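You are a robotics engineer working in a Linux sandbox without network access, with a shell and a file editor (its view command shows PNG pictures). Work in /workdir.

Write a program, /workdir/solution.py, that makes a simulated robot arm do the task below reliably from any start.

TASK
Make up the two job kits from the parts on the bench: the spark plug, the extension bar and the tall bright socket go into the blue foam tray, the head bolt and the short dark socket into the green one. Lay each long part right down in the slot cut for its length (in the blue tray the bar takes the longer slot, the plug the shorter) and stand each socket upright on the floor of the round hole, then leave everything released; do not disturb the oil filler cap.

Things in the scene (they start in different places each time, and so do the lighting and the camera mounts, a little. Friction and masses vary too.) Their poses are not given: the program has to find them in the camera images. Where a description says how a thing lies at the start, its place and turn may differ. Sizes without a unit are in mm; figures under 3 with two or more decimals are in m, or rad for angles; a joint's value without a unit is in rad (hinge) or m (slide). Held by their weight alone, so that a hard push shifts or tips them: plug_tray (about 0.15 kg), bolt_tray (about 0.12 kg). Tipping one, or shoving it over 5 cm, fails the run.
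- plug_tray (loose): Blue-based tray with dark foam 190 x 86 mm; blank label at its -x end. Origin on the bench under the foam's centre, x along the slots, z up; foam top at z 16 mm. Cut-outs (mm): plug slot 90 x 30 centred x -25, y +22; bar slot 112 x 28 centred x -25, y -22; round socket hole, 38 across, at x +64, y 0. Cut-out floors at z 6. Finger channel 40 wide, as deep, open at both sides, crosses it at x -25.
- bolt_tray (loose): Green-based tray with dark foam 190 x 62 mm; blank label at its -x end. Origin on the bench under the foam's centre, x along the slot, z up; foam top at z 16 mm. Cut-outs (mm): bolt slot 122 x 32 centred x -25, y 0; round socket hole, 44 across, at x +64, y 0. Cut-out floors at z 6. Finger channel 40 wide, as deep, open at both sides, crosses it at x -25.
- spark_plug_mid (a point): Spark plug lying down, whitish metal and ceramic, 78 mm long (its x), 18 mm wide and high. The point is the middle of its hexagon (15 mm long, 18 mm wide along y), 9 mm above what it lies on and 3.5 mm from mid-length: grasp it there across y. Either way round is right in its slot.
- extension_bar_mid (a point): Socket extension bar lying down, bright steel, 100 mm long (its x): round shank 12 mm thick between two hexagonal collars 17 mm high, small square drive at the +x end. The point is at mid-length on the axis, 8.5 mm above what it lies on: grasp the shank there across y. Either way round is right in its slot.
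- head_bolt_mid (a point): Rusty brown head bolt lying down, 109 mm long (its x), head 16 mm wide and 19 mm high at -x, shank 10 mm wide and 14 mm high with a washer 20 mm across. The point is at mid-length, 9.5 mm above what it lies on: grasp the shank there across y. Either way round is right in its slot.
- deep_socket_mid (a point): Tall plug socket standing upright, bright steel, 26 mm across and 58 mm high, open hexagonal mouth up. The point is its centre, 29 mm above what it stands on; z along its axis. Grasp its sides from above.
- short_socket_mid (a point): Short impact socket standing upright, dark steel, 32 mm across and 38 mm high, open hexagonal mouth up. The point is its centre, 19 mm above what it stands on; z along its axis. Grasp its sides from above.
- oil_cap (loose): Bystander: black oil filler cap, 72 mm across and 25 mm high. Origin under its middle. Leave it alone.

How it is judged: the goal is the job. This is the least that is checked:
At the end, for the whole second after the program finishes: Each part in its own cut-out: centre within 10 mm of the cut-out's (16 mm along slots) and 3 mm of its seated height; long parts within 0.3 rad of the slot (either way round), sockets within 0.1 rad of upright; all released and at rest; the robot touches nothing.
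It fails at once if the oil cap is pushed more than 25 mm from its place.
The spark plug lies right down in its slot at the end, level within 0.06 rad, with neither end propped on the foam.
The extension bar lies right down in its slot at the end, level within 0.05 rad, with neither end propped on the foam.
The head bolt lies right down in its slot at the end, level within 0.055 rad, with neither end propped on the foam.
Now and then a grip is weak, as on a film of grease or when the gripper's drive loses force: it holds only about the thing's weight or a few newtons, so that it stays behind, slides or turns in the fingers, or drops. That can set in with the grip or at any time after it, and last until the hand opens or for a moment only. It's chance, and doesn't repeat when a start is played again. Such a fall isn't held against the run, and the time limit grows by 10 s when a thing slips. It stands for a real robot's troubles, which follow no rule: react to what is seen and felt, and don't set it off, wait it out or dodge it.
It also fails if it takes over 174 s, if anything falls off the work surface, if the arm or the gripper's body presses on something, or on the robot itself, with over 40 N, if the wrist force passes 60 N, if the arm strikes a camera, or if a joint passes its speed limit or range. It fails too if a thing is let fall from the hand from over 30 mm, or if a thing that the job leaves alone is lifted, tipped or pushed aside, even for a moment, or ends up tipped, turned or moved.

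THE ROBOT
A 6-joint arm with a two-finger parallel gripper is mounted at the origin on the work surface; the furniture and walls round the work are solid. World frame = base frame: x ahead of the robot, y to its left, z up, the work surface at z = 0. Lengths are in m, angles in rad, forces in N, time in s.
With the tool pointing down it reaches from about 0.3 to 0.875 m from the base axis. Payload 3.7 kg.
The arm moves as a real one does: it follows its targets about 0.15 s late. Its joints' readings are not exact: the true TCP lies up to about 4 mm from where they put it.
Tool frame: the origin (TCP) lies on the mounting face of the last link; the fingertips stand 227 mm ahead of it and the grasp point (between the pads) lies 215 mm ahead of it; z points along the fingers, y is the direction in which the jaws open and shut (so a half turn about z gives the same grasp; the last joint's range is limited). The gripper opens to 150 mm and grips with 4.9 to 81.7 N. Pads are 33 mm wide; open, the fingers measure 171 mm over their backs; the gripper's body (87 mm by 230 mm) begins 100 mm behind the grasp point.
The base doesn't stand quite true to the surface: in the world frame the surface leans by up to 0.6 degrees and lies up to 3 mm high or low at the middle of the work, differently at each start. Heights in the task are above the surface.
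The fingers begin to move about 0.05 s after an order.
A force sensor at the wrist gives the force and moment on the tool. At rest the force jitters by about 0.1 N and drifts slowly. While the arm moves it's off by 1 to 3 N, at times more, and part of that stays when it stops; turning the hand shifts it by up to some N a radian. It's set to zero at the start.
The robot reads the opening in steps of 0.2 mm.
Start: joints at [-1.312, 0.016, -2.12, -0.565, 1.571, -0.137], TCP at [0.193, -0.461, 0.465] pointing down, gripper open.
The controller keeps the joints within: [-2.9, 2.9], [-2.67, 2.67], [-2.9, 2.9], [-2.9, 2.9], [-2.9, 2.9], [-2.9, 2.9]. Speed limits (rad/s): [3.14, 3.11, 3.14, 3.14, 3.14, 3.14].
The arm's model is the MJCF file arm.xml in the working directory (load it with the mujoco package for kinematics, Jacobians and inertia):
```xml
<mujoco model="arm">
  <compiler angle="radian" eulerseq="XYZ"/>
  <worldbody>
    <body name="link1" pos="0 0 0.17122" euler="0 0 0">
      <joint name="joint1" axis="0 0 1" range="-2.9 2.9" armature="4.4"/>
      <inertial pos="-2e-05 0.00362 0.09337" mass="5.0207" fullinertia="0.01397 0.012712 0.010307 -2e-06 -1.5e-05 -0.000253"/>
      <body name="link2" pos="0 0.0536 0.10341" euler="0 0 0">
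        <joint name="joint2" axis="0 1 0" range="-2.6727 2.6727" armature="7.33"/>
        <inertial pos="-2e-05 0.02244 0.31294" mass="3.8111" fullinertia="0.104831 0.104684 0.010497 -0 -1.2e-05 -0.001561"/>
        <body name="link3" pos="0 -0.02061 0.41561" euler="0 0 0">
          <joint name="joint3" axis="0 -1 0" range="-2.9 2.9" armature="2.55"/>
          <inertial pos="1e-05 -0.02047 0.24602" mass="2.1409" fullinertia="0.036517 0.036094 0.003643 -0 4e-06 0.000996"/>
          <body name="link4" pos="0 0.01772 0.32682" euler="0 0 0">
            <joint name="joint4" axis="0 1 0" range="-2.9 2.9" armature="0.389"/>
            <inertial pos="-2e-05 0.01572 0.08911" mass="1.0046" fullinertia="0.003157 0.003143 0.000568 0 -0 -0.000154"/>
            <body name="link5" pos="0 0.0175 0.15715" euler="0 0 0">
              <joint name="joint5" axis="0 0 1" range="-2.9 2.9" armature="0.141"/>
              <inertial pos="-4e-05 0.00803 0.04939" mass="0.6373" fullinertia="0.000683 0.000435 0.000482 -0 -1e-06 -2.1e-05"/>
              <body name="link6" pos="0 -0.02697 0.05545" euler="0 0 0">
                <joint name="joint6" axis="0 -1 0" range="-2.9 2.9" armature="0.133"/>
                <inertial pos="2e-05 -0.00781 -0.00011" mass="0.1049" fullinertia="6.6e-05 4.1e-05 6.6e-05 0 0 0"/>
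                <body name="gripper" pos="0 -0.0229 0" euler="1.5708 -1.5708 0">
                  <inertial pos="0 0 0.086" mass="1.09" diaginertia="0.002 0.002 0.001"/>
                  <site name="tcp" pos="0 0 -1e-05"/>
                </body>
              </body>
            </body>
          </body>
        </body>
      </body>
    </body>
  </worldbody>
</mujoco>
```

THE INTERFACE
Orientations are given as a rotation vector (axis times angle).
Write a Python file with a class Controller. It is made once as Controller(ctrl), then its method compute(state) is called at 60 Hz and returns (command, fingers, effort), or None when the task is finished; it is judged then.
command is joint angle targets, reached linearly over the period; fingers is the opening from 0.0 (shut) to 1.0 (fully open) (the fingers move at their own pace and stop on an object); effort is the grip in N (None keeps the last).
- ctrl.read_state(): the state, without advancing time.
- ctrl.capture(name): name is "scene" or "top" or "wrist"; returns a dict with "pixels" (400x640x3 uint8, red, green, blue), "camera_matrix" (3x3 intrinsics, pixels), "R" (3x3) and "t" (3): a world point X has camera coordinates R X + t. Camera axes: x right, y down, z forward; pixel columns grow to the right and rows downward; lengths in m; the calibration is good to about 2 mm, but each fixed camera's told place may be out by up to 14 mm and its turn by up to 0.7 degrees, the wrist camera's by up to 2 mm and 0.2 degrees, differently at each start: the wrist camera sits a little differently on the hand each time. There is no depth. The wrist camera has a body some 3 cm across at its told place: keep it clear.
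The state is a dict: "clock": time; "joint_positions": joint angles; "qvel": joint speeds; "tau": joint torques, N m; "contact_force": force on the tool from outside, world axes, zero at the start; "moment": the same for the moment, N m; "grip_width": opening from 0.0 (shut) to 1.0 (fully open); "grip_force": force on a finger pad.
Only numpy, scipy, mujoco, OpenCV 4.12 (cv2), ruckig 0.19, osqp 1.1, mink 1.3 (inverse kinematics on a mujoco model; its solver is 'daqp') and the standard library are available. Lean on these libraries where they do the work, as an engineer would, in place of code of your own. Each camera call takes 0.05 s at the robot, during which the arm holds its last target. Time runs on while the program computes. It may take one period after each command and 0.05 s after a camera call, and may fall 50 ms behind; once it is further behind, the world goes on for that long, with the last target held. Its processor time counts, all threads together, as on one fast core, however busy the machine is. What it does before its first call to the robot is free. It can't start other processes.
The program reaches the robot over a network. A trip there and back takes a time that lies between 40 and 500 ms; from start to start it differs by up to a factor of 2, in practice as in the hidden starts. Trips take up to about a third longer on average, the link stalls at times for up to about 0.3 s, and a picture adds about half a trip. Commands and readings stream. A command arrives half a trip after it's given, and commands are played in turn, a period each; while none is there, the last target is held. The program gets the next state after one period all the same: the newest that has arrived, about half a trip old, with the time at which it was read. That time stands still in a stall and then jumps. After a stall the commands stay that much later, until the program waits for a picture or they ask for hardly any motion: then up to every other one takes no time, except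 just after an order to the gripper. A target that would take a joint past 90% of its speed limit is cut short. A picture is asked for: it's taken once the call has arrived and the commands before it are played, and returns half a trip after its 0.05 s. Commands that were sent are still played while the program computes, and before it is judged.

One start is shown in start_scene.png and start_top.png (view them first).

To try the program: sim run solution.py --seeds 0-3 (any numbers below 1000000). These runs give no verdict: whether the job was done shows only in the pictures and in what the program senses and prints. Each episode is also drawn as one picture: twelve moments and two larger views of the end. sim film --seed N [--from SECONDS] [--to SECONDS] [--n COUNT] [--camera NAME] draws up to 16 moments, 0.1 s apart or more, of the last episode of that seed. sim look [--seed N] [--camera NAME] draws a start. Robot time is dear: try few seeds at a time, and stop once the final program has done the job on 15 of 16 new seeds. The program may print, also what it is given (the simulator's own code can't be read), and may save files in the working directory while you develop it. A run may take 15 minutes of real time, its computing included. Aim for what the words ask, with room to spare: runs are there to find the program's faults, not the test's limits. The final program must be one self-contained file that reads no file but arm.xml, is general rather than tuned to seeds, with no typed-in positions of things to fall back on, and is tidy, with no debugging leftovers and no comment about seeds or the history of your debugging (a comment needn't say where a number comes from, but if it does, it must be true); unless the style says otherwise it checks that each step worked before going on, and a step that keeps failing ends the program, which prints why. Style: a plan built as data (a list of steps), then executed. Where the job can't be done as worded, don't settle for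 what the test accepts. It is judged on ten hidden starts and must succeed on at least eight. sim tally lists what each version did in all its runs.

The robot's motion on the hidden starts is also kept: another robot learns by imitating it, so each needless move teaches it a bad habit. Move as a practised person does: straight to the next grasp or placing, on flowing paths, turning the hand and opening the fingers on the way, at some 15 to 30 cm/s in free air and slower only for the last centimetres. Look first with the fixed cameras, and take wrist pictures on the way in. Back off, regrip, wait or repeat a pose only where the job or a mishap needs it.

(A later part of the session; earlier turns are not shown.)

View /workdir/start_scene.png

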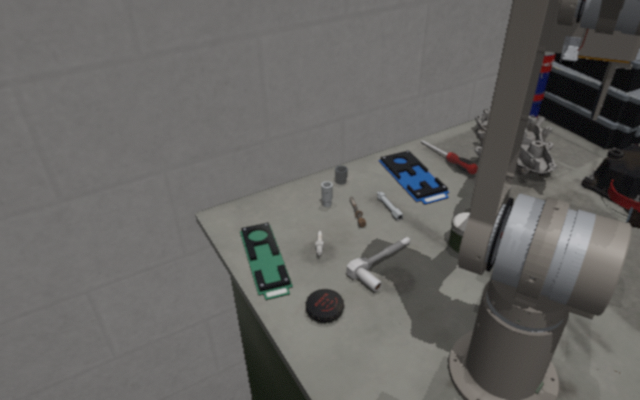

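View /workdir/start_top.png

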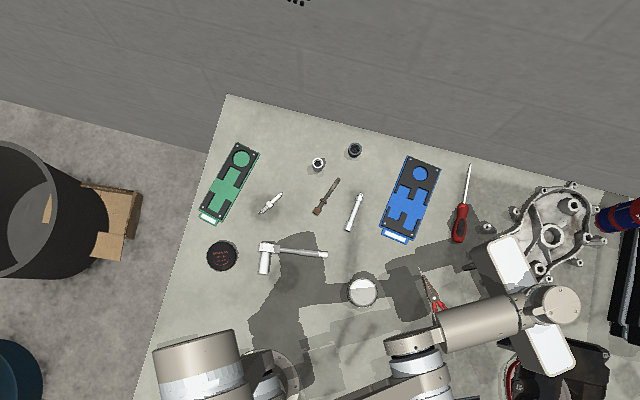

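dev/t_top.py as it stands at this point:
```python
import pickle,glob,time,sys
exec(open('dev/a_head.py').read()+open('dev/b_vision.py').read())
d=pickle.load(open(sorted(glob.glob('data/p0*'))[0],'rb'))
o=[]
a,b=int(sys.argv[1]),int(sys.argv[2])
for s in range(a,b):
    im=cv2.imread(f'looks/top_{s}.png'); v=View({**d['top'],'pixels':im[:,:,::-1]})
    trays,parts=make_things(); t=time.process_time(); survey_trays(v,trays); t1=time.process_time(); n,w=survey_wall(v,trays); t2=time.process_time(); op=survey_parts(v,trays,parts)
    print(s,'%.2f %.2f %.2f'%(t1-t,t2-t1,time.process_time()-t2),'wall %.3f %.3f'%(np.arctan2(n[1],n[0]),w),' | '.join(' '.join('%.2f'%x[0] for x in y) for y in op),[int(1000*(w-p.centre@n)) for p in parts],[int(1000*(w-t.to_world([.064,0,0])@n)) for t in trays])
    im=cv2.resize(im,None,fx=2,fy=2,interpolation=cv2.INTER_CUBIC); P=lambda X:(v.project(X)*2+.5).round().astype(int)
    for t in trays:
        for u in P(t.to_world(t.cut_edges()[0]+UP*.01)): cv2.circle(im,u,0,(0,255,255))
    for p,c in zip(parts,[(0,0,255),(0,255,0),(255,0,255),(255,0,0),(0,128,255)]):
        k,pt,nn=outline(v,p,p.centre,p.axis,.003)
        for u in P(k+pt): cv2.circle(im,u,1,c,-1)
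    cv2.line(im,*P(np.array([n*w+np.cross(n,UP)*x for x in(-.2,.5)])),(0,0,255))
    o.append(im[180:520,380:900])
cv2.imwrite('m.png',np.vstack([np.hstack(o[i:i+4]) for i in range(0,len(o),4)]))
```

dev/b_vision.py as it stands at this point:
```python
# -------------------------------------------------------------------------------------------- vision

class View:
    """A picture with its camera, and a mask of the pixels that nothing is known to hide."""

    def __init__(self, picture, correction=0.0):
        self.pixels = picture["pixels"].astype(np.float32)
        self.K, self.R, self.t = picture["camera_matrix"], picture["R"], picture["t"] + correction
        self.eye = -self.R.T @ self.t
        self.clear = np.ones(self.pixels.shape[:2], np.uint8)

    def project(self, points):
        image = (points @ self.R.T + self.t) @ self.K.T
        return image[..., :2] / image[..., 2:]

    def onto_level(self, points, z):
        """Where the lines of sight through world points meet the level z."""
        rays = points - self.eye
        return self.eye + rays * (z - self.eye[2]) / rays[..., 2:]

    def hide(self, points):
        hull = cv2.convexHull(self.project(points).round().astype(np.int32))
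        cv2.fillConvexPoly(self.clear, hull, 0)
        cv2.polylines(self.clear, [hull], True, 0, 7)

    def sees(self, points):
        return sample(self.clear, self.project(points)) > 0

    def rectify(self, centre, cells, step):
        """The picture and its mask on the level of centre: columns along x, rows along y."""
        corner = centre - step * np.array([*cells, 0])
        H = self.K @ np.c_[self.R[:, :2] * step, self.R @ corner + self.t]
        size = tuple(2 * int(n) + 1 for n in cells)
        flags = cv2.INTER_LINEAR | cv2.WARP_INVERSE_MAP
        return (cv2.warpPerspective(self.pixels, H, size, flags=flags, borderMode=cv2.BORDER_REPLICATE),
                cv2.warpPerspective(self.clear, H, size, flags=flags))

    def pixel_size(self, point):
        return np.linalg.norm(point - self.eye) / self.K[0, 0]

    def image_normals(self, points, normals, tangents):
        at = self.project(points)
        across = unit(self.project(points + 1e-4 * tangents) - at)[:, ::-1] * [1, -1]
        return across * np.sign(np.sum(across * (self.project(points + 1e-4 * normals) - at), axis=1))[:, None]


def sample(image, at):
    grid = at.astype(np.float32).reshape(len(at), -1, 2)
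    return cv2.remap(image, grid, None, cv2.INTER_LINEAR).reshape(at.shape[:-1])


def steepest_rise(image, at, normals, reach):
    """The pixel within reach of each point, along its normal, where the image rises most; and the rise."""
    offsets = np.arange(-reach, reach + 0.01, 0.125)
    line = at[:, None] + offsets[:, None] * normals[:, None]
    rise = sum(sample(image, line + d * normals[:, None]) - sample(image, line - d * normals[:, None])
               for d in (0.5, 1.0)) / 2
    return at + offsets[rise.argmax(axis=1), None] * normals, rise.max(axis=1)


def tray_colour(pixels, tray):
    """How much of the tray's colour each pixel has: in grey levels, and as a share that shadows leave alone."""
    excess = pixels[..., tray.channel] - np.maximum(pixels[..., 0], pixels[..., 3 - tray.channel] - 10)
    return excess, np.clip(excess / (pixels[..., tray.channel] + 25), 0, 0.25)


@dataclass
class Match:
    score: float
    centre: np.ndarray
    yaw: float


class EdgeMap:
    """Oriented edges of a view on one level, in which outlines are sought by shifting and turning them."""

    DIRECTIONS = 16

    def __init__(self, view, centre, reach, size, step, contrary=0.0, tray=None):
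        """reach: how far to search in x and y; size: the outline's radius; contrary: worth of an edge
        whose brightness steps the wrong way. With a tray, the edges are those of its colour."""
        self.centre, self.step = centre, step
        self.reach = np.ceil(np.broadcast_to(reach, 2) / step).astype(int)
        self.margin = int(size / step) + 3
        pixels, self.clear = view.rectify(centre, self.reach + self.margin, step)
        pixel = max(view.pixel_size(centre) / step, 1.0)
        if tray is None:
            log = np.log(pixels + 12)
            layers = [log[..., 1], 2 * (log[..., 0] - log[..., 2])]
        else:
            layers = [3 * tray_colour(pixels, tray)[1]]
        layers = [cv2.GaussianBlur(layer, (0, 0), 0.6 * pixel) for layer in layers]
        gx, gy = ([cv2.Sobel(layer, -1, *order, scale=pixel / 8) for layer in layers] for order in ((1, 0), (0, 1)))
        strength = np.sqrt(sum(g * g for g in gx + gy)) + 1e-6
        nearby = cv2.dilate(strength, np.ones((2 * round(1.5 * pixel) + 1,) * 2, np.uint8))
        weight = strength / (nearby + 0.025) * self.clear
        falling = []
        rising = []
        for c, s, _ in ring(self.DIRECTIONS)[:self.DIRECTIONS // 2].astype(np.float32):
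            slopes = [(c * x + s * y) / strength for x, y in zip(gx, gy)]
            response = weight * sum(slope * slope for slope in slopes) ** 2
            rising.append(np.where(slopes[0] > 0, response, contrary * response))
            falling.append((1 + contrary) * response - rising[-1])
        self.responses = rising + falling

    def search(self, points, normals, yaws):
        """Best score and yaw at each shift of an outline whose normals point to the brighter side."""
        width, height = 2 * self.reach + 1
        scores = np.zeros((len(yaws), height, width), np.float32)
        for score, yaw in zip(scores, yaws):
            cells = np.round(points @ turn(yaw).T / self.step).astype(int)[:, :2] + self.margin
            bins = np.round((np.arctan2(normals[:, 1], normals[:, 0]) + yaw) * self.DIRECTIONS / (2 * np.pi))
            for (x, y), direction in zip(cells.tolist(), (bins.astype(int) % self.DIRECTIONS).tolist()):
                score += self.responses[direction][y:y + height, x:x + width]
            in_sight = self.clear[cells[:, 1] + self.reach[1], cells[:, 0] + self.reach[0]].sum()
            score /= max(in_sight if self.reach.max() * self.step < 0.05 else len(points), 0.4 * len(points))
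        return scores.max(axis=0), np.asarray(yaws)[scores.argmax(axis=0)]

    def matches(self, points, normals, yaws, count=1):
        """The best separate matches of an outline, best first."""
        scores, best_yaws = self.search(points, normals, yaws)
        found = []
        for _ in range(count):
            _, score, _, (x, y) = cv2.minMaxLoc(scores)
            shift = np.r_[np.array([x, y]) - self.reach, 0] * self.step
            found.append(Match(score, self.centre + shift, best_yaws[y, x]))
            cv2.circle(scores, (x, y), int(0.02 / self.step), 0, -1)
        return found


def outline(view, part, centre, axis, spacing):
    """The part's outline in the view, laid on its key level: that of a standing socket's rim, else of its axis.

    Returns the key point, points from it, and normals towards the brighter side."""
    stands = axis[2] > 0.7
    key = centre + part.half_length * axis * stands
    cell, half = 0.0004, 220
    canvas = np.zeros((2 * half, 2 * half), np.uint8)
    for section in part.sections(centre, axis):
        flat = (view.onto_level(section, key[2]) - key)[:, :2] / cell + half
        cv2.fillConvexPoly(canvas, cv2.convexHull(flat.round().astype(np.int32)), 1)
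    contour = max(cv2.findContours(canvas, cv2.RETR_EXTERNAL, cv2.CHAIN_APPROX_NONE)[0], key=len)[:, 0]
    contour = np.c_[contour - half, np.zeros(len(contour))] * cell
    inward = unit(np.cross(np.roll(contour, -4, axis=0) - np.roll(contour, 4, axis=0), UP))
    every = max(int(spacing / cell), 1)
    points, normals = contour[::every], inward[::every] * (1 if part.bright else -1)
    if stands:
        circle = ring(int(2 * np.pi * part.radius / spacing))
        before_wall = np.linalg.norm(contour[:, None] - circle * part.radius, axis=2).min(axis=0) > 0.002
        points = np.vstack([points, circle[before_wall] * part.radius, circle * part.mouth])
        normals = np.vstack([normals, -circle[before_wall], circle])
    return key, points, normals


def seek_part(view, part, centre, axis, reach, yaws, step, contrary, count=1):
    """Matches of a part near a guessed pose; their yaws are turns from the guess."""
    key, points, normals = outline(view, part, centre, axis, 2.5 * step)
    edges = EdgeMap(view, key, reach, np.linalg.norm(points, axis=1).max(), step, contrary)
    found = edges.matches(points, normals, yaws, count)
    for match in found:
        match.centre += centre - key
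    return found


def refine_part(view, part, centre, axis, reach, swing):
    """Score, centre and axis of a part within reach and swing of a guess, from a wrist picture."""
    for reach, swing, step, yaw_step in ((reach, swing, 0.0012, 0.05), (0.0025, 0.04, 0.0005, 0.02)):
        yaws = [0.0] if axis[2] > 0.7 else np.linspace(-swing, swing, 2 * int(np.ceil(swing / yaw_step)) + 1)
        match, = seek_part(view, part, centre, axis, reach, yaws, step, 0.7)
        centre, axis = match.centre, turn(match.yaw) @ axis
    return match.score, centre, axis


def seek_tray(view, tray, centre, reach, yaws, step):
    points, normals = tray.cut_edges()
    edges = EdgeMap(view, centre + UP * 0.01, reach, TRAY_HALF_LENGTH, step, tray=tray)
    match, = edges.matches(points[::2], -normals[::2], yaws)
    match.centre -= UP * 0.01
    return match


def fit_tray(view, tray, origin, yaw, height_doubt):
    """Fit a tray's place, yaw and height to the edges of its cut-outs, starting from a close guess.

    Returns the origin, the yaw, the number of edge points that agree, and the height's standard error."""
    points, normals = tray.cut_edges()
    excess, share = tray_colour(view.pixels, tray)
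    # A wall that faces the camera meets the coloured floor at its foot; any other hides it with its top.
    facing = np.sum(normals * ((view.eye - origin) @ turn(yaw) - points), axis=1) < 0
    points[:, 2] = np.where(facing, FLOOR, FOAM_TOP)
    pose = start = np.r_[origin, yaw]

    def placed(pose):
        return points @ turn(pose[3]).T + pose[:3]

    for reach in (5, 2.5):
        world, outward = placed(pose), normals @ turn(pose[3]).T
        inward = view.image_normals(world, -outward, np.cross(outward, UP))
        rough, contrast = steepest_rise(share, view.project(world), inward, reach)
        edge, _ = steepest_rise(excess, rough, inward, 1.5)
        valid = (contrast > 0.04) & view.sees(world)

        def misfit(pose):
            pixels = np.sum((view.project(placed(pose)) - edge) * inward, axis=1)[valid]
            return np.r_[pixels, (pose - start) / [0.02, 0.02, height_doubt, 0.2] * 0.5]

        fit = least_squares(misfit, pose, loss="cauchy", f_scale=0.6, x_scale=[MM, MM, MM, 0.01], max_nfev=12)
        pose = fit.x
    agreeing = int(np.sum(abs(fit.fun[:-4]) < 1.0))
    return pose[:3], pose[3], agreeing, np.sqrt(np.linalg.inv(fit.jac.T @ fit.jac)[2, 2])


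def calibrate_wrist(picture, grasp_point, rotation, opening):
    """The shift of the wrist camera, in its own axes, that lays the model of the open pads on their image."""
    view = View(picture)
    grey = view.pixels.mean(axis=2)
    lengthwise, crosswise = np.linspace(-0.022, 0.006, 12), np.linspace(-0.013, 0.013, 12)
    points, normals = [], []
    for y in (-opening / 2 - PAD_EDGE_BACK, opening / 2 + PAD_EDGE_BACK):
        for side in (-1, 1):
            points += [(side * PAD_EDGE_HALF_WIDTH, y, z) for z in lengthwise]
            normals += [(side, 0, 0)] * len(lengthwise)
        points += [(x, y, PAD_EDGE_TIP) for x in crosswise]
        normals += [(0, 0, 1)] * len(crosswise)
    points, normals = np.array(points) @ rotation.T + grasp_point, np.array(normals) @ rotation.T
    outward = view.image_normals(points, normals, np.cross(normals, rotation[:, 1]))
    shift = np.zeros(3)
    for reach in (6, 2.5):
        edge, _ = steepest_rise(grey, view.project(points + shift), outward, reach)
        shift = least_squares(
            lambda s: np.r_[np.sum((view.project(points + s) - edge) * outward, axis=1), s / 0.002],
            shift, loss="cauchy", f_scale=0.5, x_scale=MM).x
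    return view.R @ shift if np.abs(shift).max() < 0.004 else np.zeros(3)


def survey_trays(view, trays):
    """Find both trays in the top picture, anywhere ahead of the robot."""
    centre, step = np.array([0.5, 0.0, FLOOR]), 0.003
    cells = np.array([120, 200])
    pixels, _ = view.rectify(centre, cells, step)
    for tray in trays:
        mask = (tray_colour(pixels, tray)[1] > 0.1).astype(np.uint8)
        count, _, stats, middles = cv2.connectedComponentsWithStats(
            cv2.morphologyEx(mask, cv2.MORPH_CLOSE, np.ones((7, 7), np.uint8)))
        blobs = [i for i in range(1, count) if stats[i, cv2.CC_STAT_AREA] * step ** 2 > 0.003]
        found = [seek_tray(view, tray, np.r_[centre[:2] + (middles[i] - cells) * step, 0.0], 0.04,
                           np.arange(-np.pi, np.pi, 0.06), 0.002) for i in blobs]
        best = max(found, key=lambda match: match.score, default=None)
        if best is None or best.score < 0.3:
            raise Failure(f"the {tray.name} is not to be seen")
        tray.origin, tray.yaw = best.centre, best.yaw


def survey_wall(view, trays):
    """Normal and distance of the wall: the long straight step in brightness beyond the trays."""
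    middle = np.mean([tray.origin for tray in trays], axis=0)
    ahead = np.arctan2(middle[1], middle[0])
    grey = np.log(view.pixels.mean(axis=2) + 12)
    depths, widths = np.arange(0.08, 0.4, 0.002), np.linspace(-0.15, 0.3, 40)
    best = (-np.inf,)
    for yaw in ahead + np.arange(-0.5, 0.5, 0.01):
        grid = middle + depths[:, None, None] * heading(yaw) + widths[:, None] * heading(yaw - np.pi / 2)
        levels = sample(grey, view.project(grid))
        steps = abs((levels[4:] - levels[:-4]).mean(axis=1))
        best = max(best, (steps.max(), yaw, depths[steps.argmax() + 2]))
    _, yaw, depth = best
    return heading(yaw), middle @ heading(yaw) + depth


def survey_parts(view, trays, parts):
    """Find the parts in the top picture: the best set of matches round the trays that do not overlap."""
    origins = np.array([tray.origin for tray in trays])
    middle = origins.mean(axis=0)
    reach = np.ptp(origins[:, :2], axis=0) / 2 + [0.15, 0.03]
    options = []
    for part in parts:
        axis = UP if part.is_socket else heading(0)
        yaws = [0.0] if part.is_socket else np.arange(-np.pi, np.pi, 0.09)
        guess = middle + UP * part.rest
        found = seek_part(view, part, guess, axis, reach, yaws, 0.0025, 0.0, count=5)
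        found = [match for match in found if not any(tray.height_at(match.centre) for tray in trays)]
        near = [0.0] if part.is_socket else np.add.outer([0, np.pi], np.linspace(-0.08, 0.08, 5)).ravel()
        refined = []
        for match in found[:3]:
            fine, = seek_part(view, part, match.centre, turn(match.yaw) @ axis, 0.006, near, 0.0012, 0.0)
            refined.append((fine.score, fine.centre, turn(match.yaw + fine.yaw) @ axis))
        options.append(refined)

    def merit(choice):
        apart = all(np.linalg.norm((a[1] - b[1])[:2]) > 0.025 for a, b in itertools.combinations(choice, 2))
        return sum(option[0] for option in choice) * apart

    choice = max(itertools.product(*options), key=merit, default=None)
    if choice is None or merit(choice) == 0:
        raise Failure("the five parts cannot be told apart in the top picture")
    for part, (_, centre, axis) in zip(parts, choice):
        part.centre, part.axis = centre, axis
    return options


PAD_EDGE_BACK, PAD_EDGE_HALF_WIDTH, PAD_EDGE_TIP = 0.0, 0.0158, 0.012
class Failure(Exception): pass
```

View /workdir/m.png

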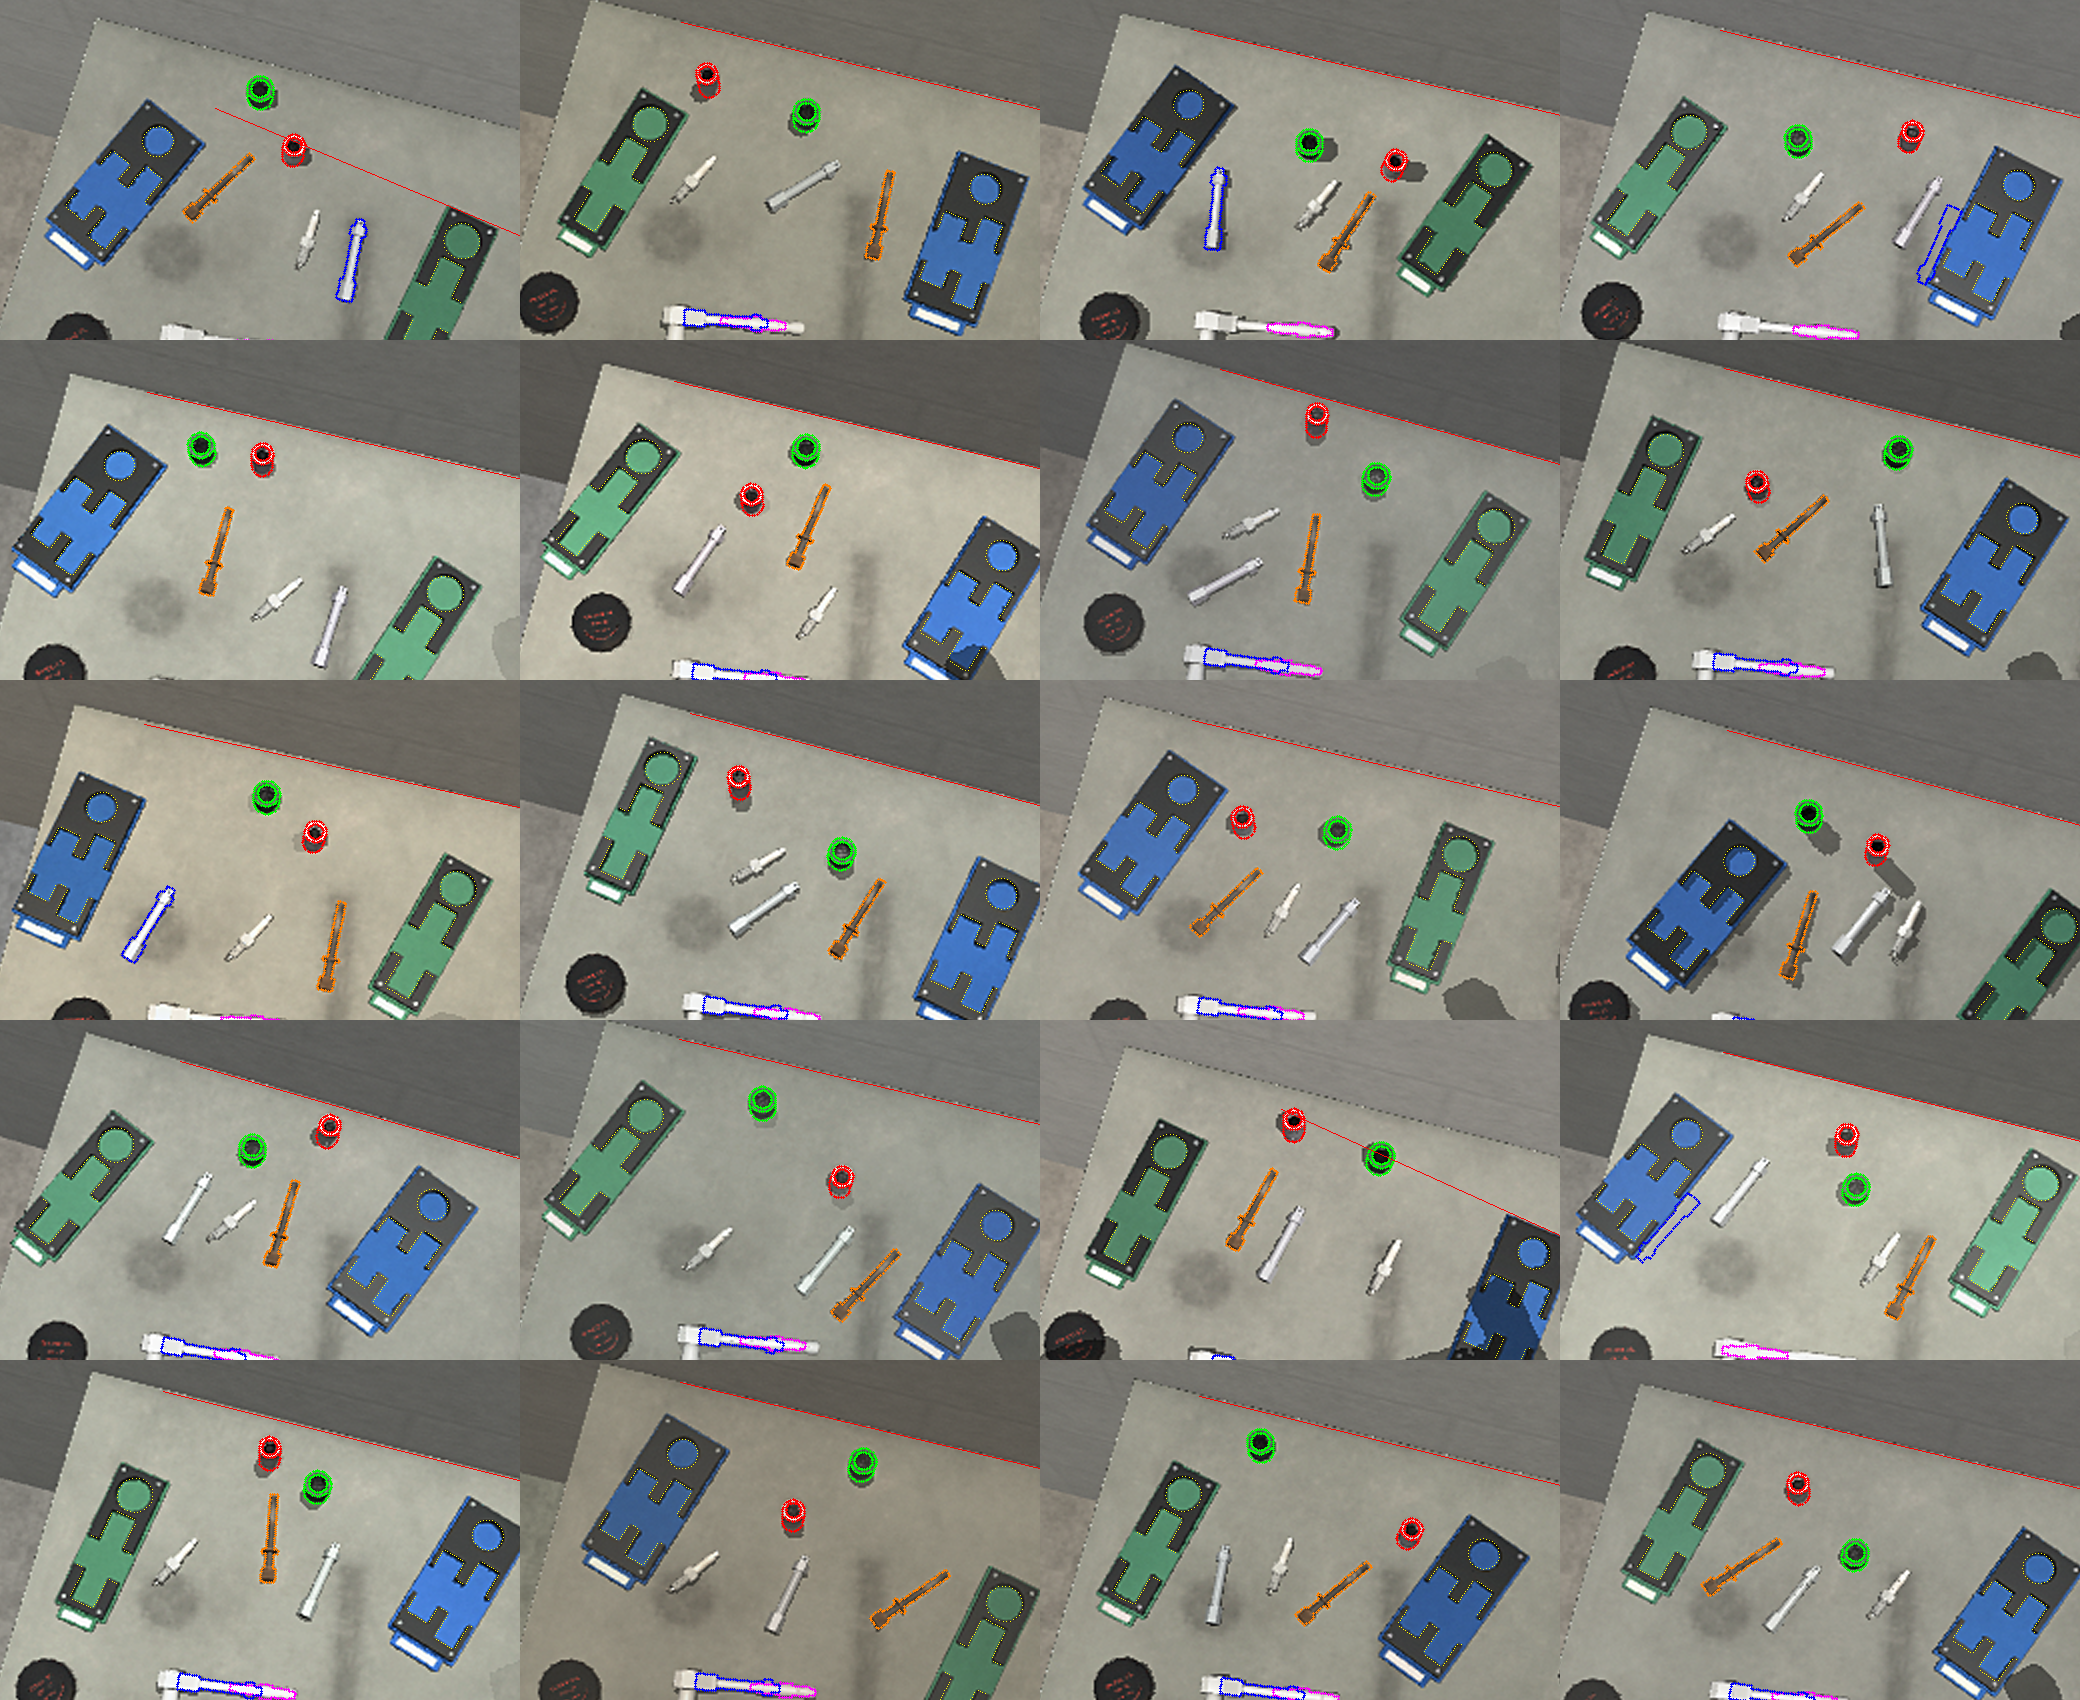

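```bash
cd /workdir; python - <<'E'
s=open('dev/b_vision.py').read()
s=s.replace("steps = abs((levels[4:] - levels[:-4]).mean(axis=1))","steps = np.sort(abs(levels[4:] - levels[:-4]), axis=1)[:, :len(widths) * 2 // 3].mean(axis=1)")
a=s.index("def survey_parts"); b=s.index("    def merit")
s=s[:a]+'''def seek_bright_ridge(view, part, centre, reach, count):
    """Matches of a bright streak as long as the part and no longer; such parts show too little outline
    in the top picture to be told from other bright tools."""
    step = 0.002
    cells = np.ceil((reach + part.half_length + 0.02) / step).astype(int)
    pixels, clear = view.rectify(centre, cells, step)
    grey = cv2.GaussianBlur(np.log(pixels.mean(axis=2) + 12), (0, 0), 1.0)
    rows, columns = grey.shape

    def shifted(image, offset):
        matrix = np.c_[np.eye(2), offset[:2] / step]
        return cv2.warpAffine(image, matrix, (columns, rows), flags=cv2.INTER_LINEAR | cv2.WARP_INVERSE_MAP)

    yaws = np.arange(-np.pi / 2, np.pi / 2, 0.08)
    scores = []
    for yaw in yaws:
        along, across = heading(yaw), 0.012 * heading(yaw + np.pi / 2)
        flank = np.maximum(shifted(grey, across), shifted(grey, -across))
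        ridge = np.clip((grey - flank) / 0.15, 0, 1) * clear
        inside = np.mean([shifted(ridge, d * along) for d in np.linspace(-0.9, 0.9, 13) * part.half_length], axis=0)
        beyond = sum(shifted(ridge, side * (part.half_length + d) * along) for side in (-1, 1) for d in (0.006, 0.012))
        scores.append(inside - 0.2 * beyond)
    return peaks(np.max(scores, axis=0), yaws[np.argmax(scores, axis=0)], centre, step, count)


def survey_parts(view, trays, parts):
    """Find the parts in the top picture: the best set of matches round the trays that do not overlap."""
    origins = np.array([tray.origin for tray in trays])
    reach = np.ptp(origins[:, :2], axis=0) / 2 + [0.15, 0.0]
    for tray in trays:
        view.hide(tray.to_world(box((-0.11, 0.09), (0.004 - tray.half_width, tray.half_width - 0.004), (FLOOR,))))
    options = []
    for part in parts:
        guess = origins.mean(axis=0) + UP * part.rest
        axis = UP if part.is_socket else heading(0)
        if part.bright and not part.is_socket:
            found = seek_bright_ridge(view, part, guess, reach, 3)
        else:
            yaws = [0.0] if part.is_socket else np.arange(-np.pi, np.pi, 0.07)
            found = seek_part(view, part, guess, axis, reach, yaws, 0.0012 if part.is_socket else 0.002, 0.0, 3)
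        options.append([(match.score, match.centre, turn(match.yaw) @ axis) for match in found])

'''+s[b:]
a=s.index("        found = []\n        for _ in range(count)"); b=s.index("def outline")
s=s[:a]+"        return peaks(scores, best_yaws, self.centre, self.step, count)\n\n\n"+s[b:]
s=s.replace("class EdgeMap:",'''def peaks(scores, yaws, centre, step, count):
    """The highest separate peaks of a map of scores that is laid out round centre, best first."""
    found = []
    for _ in range(count):
        _, score, _, (x, y) = cv2.minMaxLoc(scores)
        shift = np.array([x - scores.shape[1] // 2, y - scores.shape[0] // 2, 0]) * step
        found.append(Match(score, centre + shift, yaws[y, x]))
        cv2.circle(scores, (x, y), int(0.025 / step), 0, -1)
    return found


class EdgeMap:''')
open('dev/b_vision.py','w').write(s)
E
python dev/t_top.py 0 20; cp m.png m2.png; python dev/t_top.py 20 40
python - <<'E'
import pickle,glob,numpy as np,cv2
pics,log=pickle.load(open(sorted(glob.glob('data/p1*'))[-1],'rb'))
W=[c for c in pics if c['name']=='wrist']
o=[cv2.resize(W[i]['pixels'][max(v-40,0):max(v-40,0)+80,u-40:u+40,::-1],None,fx=5,fy=5,interpolation=cv2.INTER_CUBIC) for i,u,v in((4,225,85),(6,262,134),(6,331,208),(8,390,76),(8,280,25),(12,397,172),(12,470,243),(10,590,45))]
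cv2.imwrite('m3.png',np.vstack([np.hstack(o[:4]),np.hstack(o[4:])]))
E
```

View /workdir/m.png

View /workdir/m3.png

```text
0 0.04 0.03 0.59 wall -0.270 0.681 0.45 0.31 0.25 | 0.58 0.24 0.23 | 1.00 0.96 0.92 | 1.00 0.92 0.84 | 0.61 0.36 0.34 [106, 43, 342, 213, 167] [134, 156]
1 0.04 0.03 0.72 wall -0.252 0.704 0.36 0.28 0.22 | 0.65 0.24 0.23 | 0.99 0.95 0.88 | 0.99 0.96 0.95 | 0.60 0.33 0.32 [73, 85, 345, 167, 180] [119, 140]
2 0.04 0.04 0.63 wall -0.242 0.693 0.35 0.33 0.20 | 0.56 0.25 0.24 | 1.00 0.86 0.83 | 0.99 0.91 0.91 | 0.50 0.46 0.42 [119, 117, 340, 219, 208] [98, 90]
3 0.04 0.03 0.68 wall -0.253 0.695 0.42 0.25 0.25 | 0.63 0.27 0.21 | 1.00 0.92 0.89 | 1.00 0.97 0.88 | 0.59 0.36 0.35 [85, 123, 341, 169, 222] [107, 142]
4 0.04 0.03 0.79 wall -0.241 0.663 0.39 0.27 0.27 | 0.65 0.26 0.23 | 0.95 0.87 0.85 | 1.00 0.94 0.86 | 0.63 0.38 0.35 [59, 62, 343, 236, 178] [103, 165]
5 0.04 0.03 0.78 wall -0.249 0.678 0.46 0.25 0.23 | 0.63 0.29 0.25 | 0.98 0.87 0.87 | 0.97 0.92 0.90 | 0.58 0.35 0.35 [132, 55, 335, 217, 143] [121, 107]
6 0.04 0.03 0.65 wall -0.289 0.694 0.49 0.24 0.23 | 0.60 0.27 0.24 | 0.96 0.94 0.92 | 1.00 0.86 0.84 | 0.58 0.38 0.34 [39, 88, 342, 257, 203] [100, 101]
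7 0.04 0.03 0.70 wall -0.260 0.696 0.41 0.24 0.23 | 0.60 0.32 0.22 | 0.98 0.88 0.86 | 0.96 0.95 0.94 | 0.60 0.36 0.33 [145, 59, 347, 172, 177] [97, 126]
8 0.04 0.03 0.73 wall -0.241 0.677 0.41 0.25 0.24 | 0.65 0.25 0.22 | 0.99 0.93 0.89 | 1.00 0.96 0.91 | 0.57 0.32 0.31 [103, 66, 336, 253, 225] [123, 121]
9 0.04 0.03 0.76 wall -0.273 0.688 0.44 0.24 0.19 | 0.57 0.24 0.23 | 0.99 0.96 0.90 | 1.00 0.88 0.88 | 0.54 0.39 0.37 [79, 131, 339, 215, 197] [123, 81]
10 0.04 0.03 0.58 wall -0.244 0.680 0.44 0.30 0.23 | 0.59 0.29 0.26 | 0.96 0.90 0.88 | 0.99 0.90 0.87 | 0.56 0.37 0.36 [120, 103, 337, 221, 215] [93, 91]
11 0.04 0.03 0.61 wall -0.277 0.665 0.38 0.36 0.24 | 0.60 0.23 0.22 | 0.99 0.98 0.91 | 0.99 0.85 0.84 | 0.52 0.50 0.46 [105, 86, 344, 189, 354] [160, 133]
12 0.04 0.03 0.63 wall -0.295 0.678 0.44 0.25 0.19 | 0.62 0.25 0.22 | 0.95 0.93 0.88 | 0.98 0.87 0.86 | 0.59 0.36 0.33 [42, 91, 335, 177, 165] [90, 129]
13 0.04 0.04 0.78 wall -0.246 0.708 0.46 0.26 0.23 | 0.66 0.32 0.23 | 0.96 0.94 0.91 | 0.99 0.98 0.94 | 0.58 0.34 0.33 [138, 63, 252, 232, 250] [141, 111]
14 0.04 0.03 0.73 wall -0.263 0.668 0.38 0.34 0.27 | 0.60 0.24 0.24 | 0.96 0.96 0.96 | 1.00 0.95 0.92 | 0.60 0.35 0.32 [49, 61, 186, 192, 159] [125, 116]
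15 0.04 0.03 0.67 wall -0.249 0.690 0.45 0.22 0.22 | 0.60 0.27 0.21 | 0.99 0.88 0.87 | 0.98 0.90 0.87 | 0.61 0.33 0.32 [80, 134, 344, 168, 221] [115, 69]
16 0.04 0.03 0.63 wall -0.260 0.692 0.42 0.27 0.24 | 0.66 0.24 0.24 | 0.99 0.89 0.85 | 0.99 0.90 0.88 | 0.61 0.37 0.36 [53, 79, 336, 185, 151] [81, 142]
17 0.04 0.03 0.78 wall -0.249 0.703 0.44 0.24 0.21 | 0.66 0.28 0.25 | 1.00 0.97 0.96 | 0.98 0.98 0.97 | 0.58 0.33 0.33 [139, 55, 346, 231, 202] [92, 180]
18 0.04 0.03 0.55 wall -0.255 0.685 0.39 0.34 0.25 | 0.62 0.26 0.25 | 0.97 0.94 0.94 | 0.96 0.92 0.92 | 0.56 0.35 0.33 [115, 49, 336, 230, 203] [111, 130]
19 0.04 0.03 0.69 wall -0.247 0.678 0.43 0.28 0.26 | 0.59 0.27 0.21 | 0.98 0.90 0.88 | 0.99 0.95 0.88 | 0.61 0.34 0.34 [92, 155, 338, 222, 198] [114, 91]
20 0.05 0.03 0.68 wall -0.251 0.683 0.40 0.35 0.23 | 0.50 0.26 0.24 | 0.99 0.98 0.94 | 0.96 0.94 0.90 | 0.50 0.40 0.39 [34, 104, 340, 346, 220] [152, 134]
21 0.04 0.03 0.75 wall -0.291 0.663 0.44 0.26 0.26 | 0.64 0.26 0.23 | 0.93 0.92 0.90 | 0.95 0.85 0.83 | 0.64 0.34 0.33 [126, 144, 340, 220, 179] [108, 157]
22 0.04 0.03 0.66 wall -0.276 0.667 0.42 0.31 0.24 | 0.63 0.29 0.25 | 0.96 0.92 0.88 | 0.99 0.87 0.85 | 0.61 0.36 0.34 [67, 85, 341, 177, 191] [111, 87]
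23 0.04 0.03 0.61 wall -0.297 0.684 0.35 0.32 0.24 | 0.51 0.25 0.22 | 1.00 0.97 0.95 | 0.99 0.89 0.84 | 0.54 0.33 0.33 [86, 130, 342, 174, 153] [110, 85]
24 0.04 0.03 0.50 wall -0.266 0.703 0.43 0.24 0.24 | 0.61 0.26 0.23 | 0.96 0.92 0.87 | 0.99 0.89 0.85 | 0.59 0.37 0.35 [139, 115, 346, 230, 226] [154, 160]
25 0.04 0.03 0.70 wall -0.293 0.686 0.40 0.29 0.21 | 0.68 0.28 0.25 | 1.00 0.99 0.95 | 0.99 0.91 0.90 | 0.53 0.42 0.41 [114, 49, 340, 344, 214] [73, 133]
26 0.04 0.03 0.65 wall -0.256 0.677 0.43 0.31 0.23 | 0.69 0.28 0.21 | 1.00 0.94 0.88 | 0.99 0.84 0.84 | 0.60 0.34 0.33 [41, 37, 338, 244, 220] [99, 125]
27 0.04 0.03 0.67 wall -0.291 0.689 0.42 0.31 0.24 | 0.68 0.26 0.23 | 0.96 0.96 0.95 | 1.00 0.88 0.87 | 0.58 0.36 0.34 [97, 100, 339, 221, 197] [146, 88]
28 0.04 0.03 0.68 wall -0.242 0.682 0.45 0.24 0.21 | 0.61 0.25 0.24 | 1.00 0.93 0.90 | 1.00 0.99 0.91 | 0.58 0.40 0.35 [77, 117, 342, 199, 206] [109, 72]
29 0.04 0.03 0.59 wall -0.269 0.667 0.41 0.34 0.28 | 0.67 0.25 0.23 | 1.00 0.95 0.92 | 1.00 0.93 0.92 | 0.57 0.36 0.35 [88, 139, 400, 240, 176] [187, 147]
30 0.04 0.03 0.70 wall -0.284 0.694 0.40 0.27 0.25 | 0.63 0.25 0.23 | 1.00 0.97 0.91 | 0.98 0.87 0.86 | 0.50 0.36 0.35 [139, 140, 341, 217, 186] [74, 104]
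31 0.04 0.03 0.66 wall -0.267 0.684 0.43 0.26 0.20 | 0.49 0.25 0.23 | 0.97 0.94 0.92 | 1.00 0.88 0.87 | 0.52 0.35 0.33 [118, 66, 338, 193, 216] [123, 67]
32 0.04 0.03 0.58 wall -0.269 0.678 0.38 0.33 0.25 | 0.60 0.27 0.25 | 0.97 0.94 0.94 | 0.95 0.91 0.88 | 0.55 0.36 0.35 [58, 58, 388, 244, 226] [134, 153]
33 0.04 0.03 0.67 wall -0.253 0.664 0.35 0.33 0.26 | 0.59 0.26 0.24 | 0.99 0.89 0.88 | 0.96 0.91 0.89 | 0.58 0.46 0.42 [97, 51, 338, 230, 196] [90, 67]
34 0.04 0.03 0.52 wall -0.239 0.703 0.46 0.22 0.22 | 0.64 0.28 0.23 | 0.98 0.91 0.87 | 1.00 0.96 0.91 | 0.55 0.35 0.34 [122, 133, 345, 254, 227] [126, 86]
35 0.04 0.03 0.62 wall -0.277 0.681 0.45 0.30 0.25 | 0.62 0.24 0.22 | 0.96 0.94 0.93 | 0.92 0.89 0.85 | 0.58 0.33 0.33 [37, 55, 343, 142, 175] [130, 162]
36 0.04 0.03 0.75 wall -0.309 0.672 0.46 0.28 0.24 | 0.66 0.27 0.21 | 0.95 0.89 0.86 | 1.00 0.88 0.86 | 0.51 0.35 0.32 [66, 106, 334, 176, 166] [77, 134]
37 0.04 0.03 0.73 wall -0.281 0.673 0.39 0.29 0.25 | 0.68 0.29 0.25 | 0.96 0.94 0.91 | 0.96 0.88 0.85 | 0.58 0.38 0.36 [37, 78, 341, 166, 222] [125, 109]
38 0.04 0.03 0.72 wall -0.267 0.676 0.42 0.29 0.22 | 0.66 0.26 0.24 | 0.92 0.91 0.89 | 0.99 0.92 0.87 | 0.61 0.37 0.34 [106, 141, 346, 176, 204] [135, 116]
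39 0.04 0.03 0.64 wall -0.246 0.700 0.38 0.34 0.26 | 0.67 0.27 0.26 | 0.97 0.91 0.91 | 1.00 0.98 0.92 | 0.61 0.36 0.34 [53, 52, 341, 168, 181] [125, 93]
```

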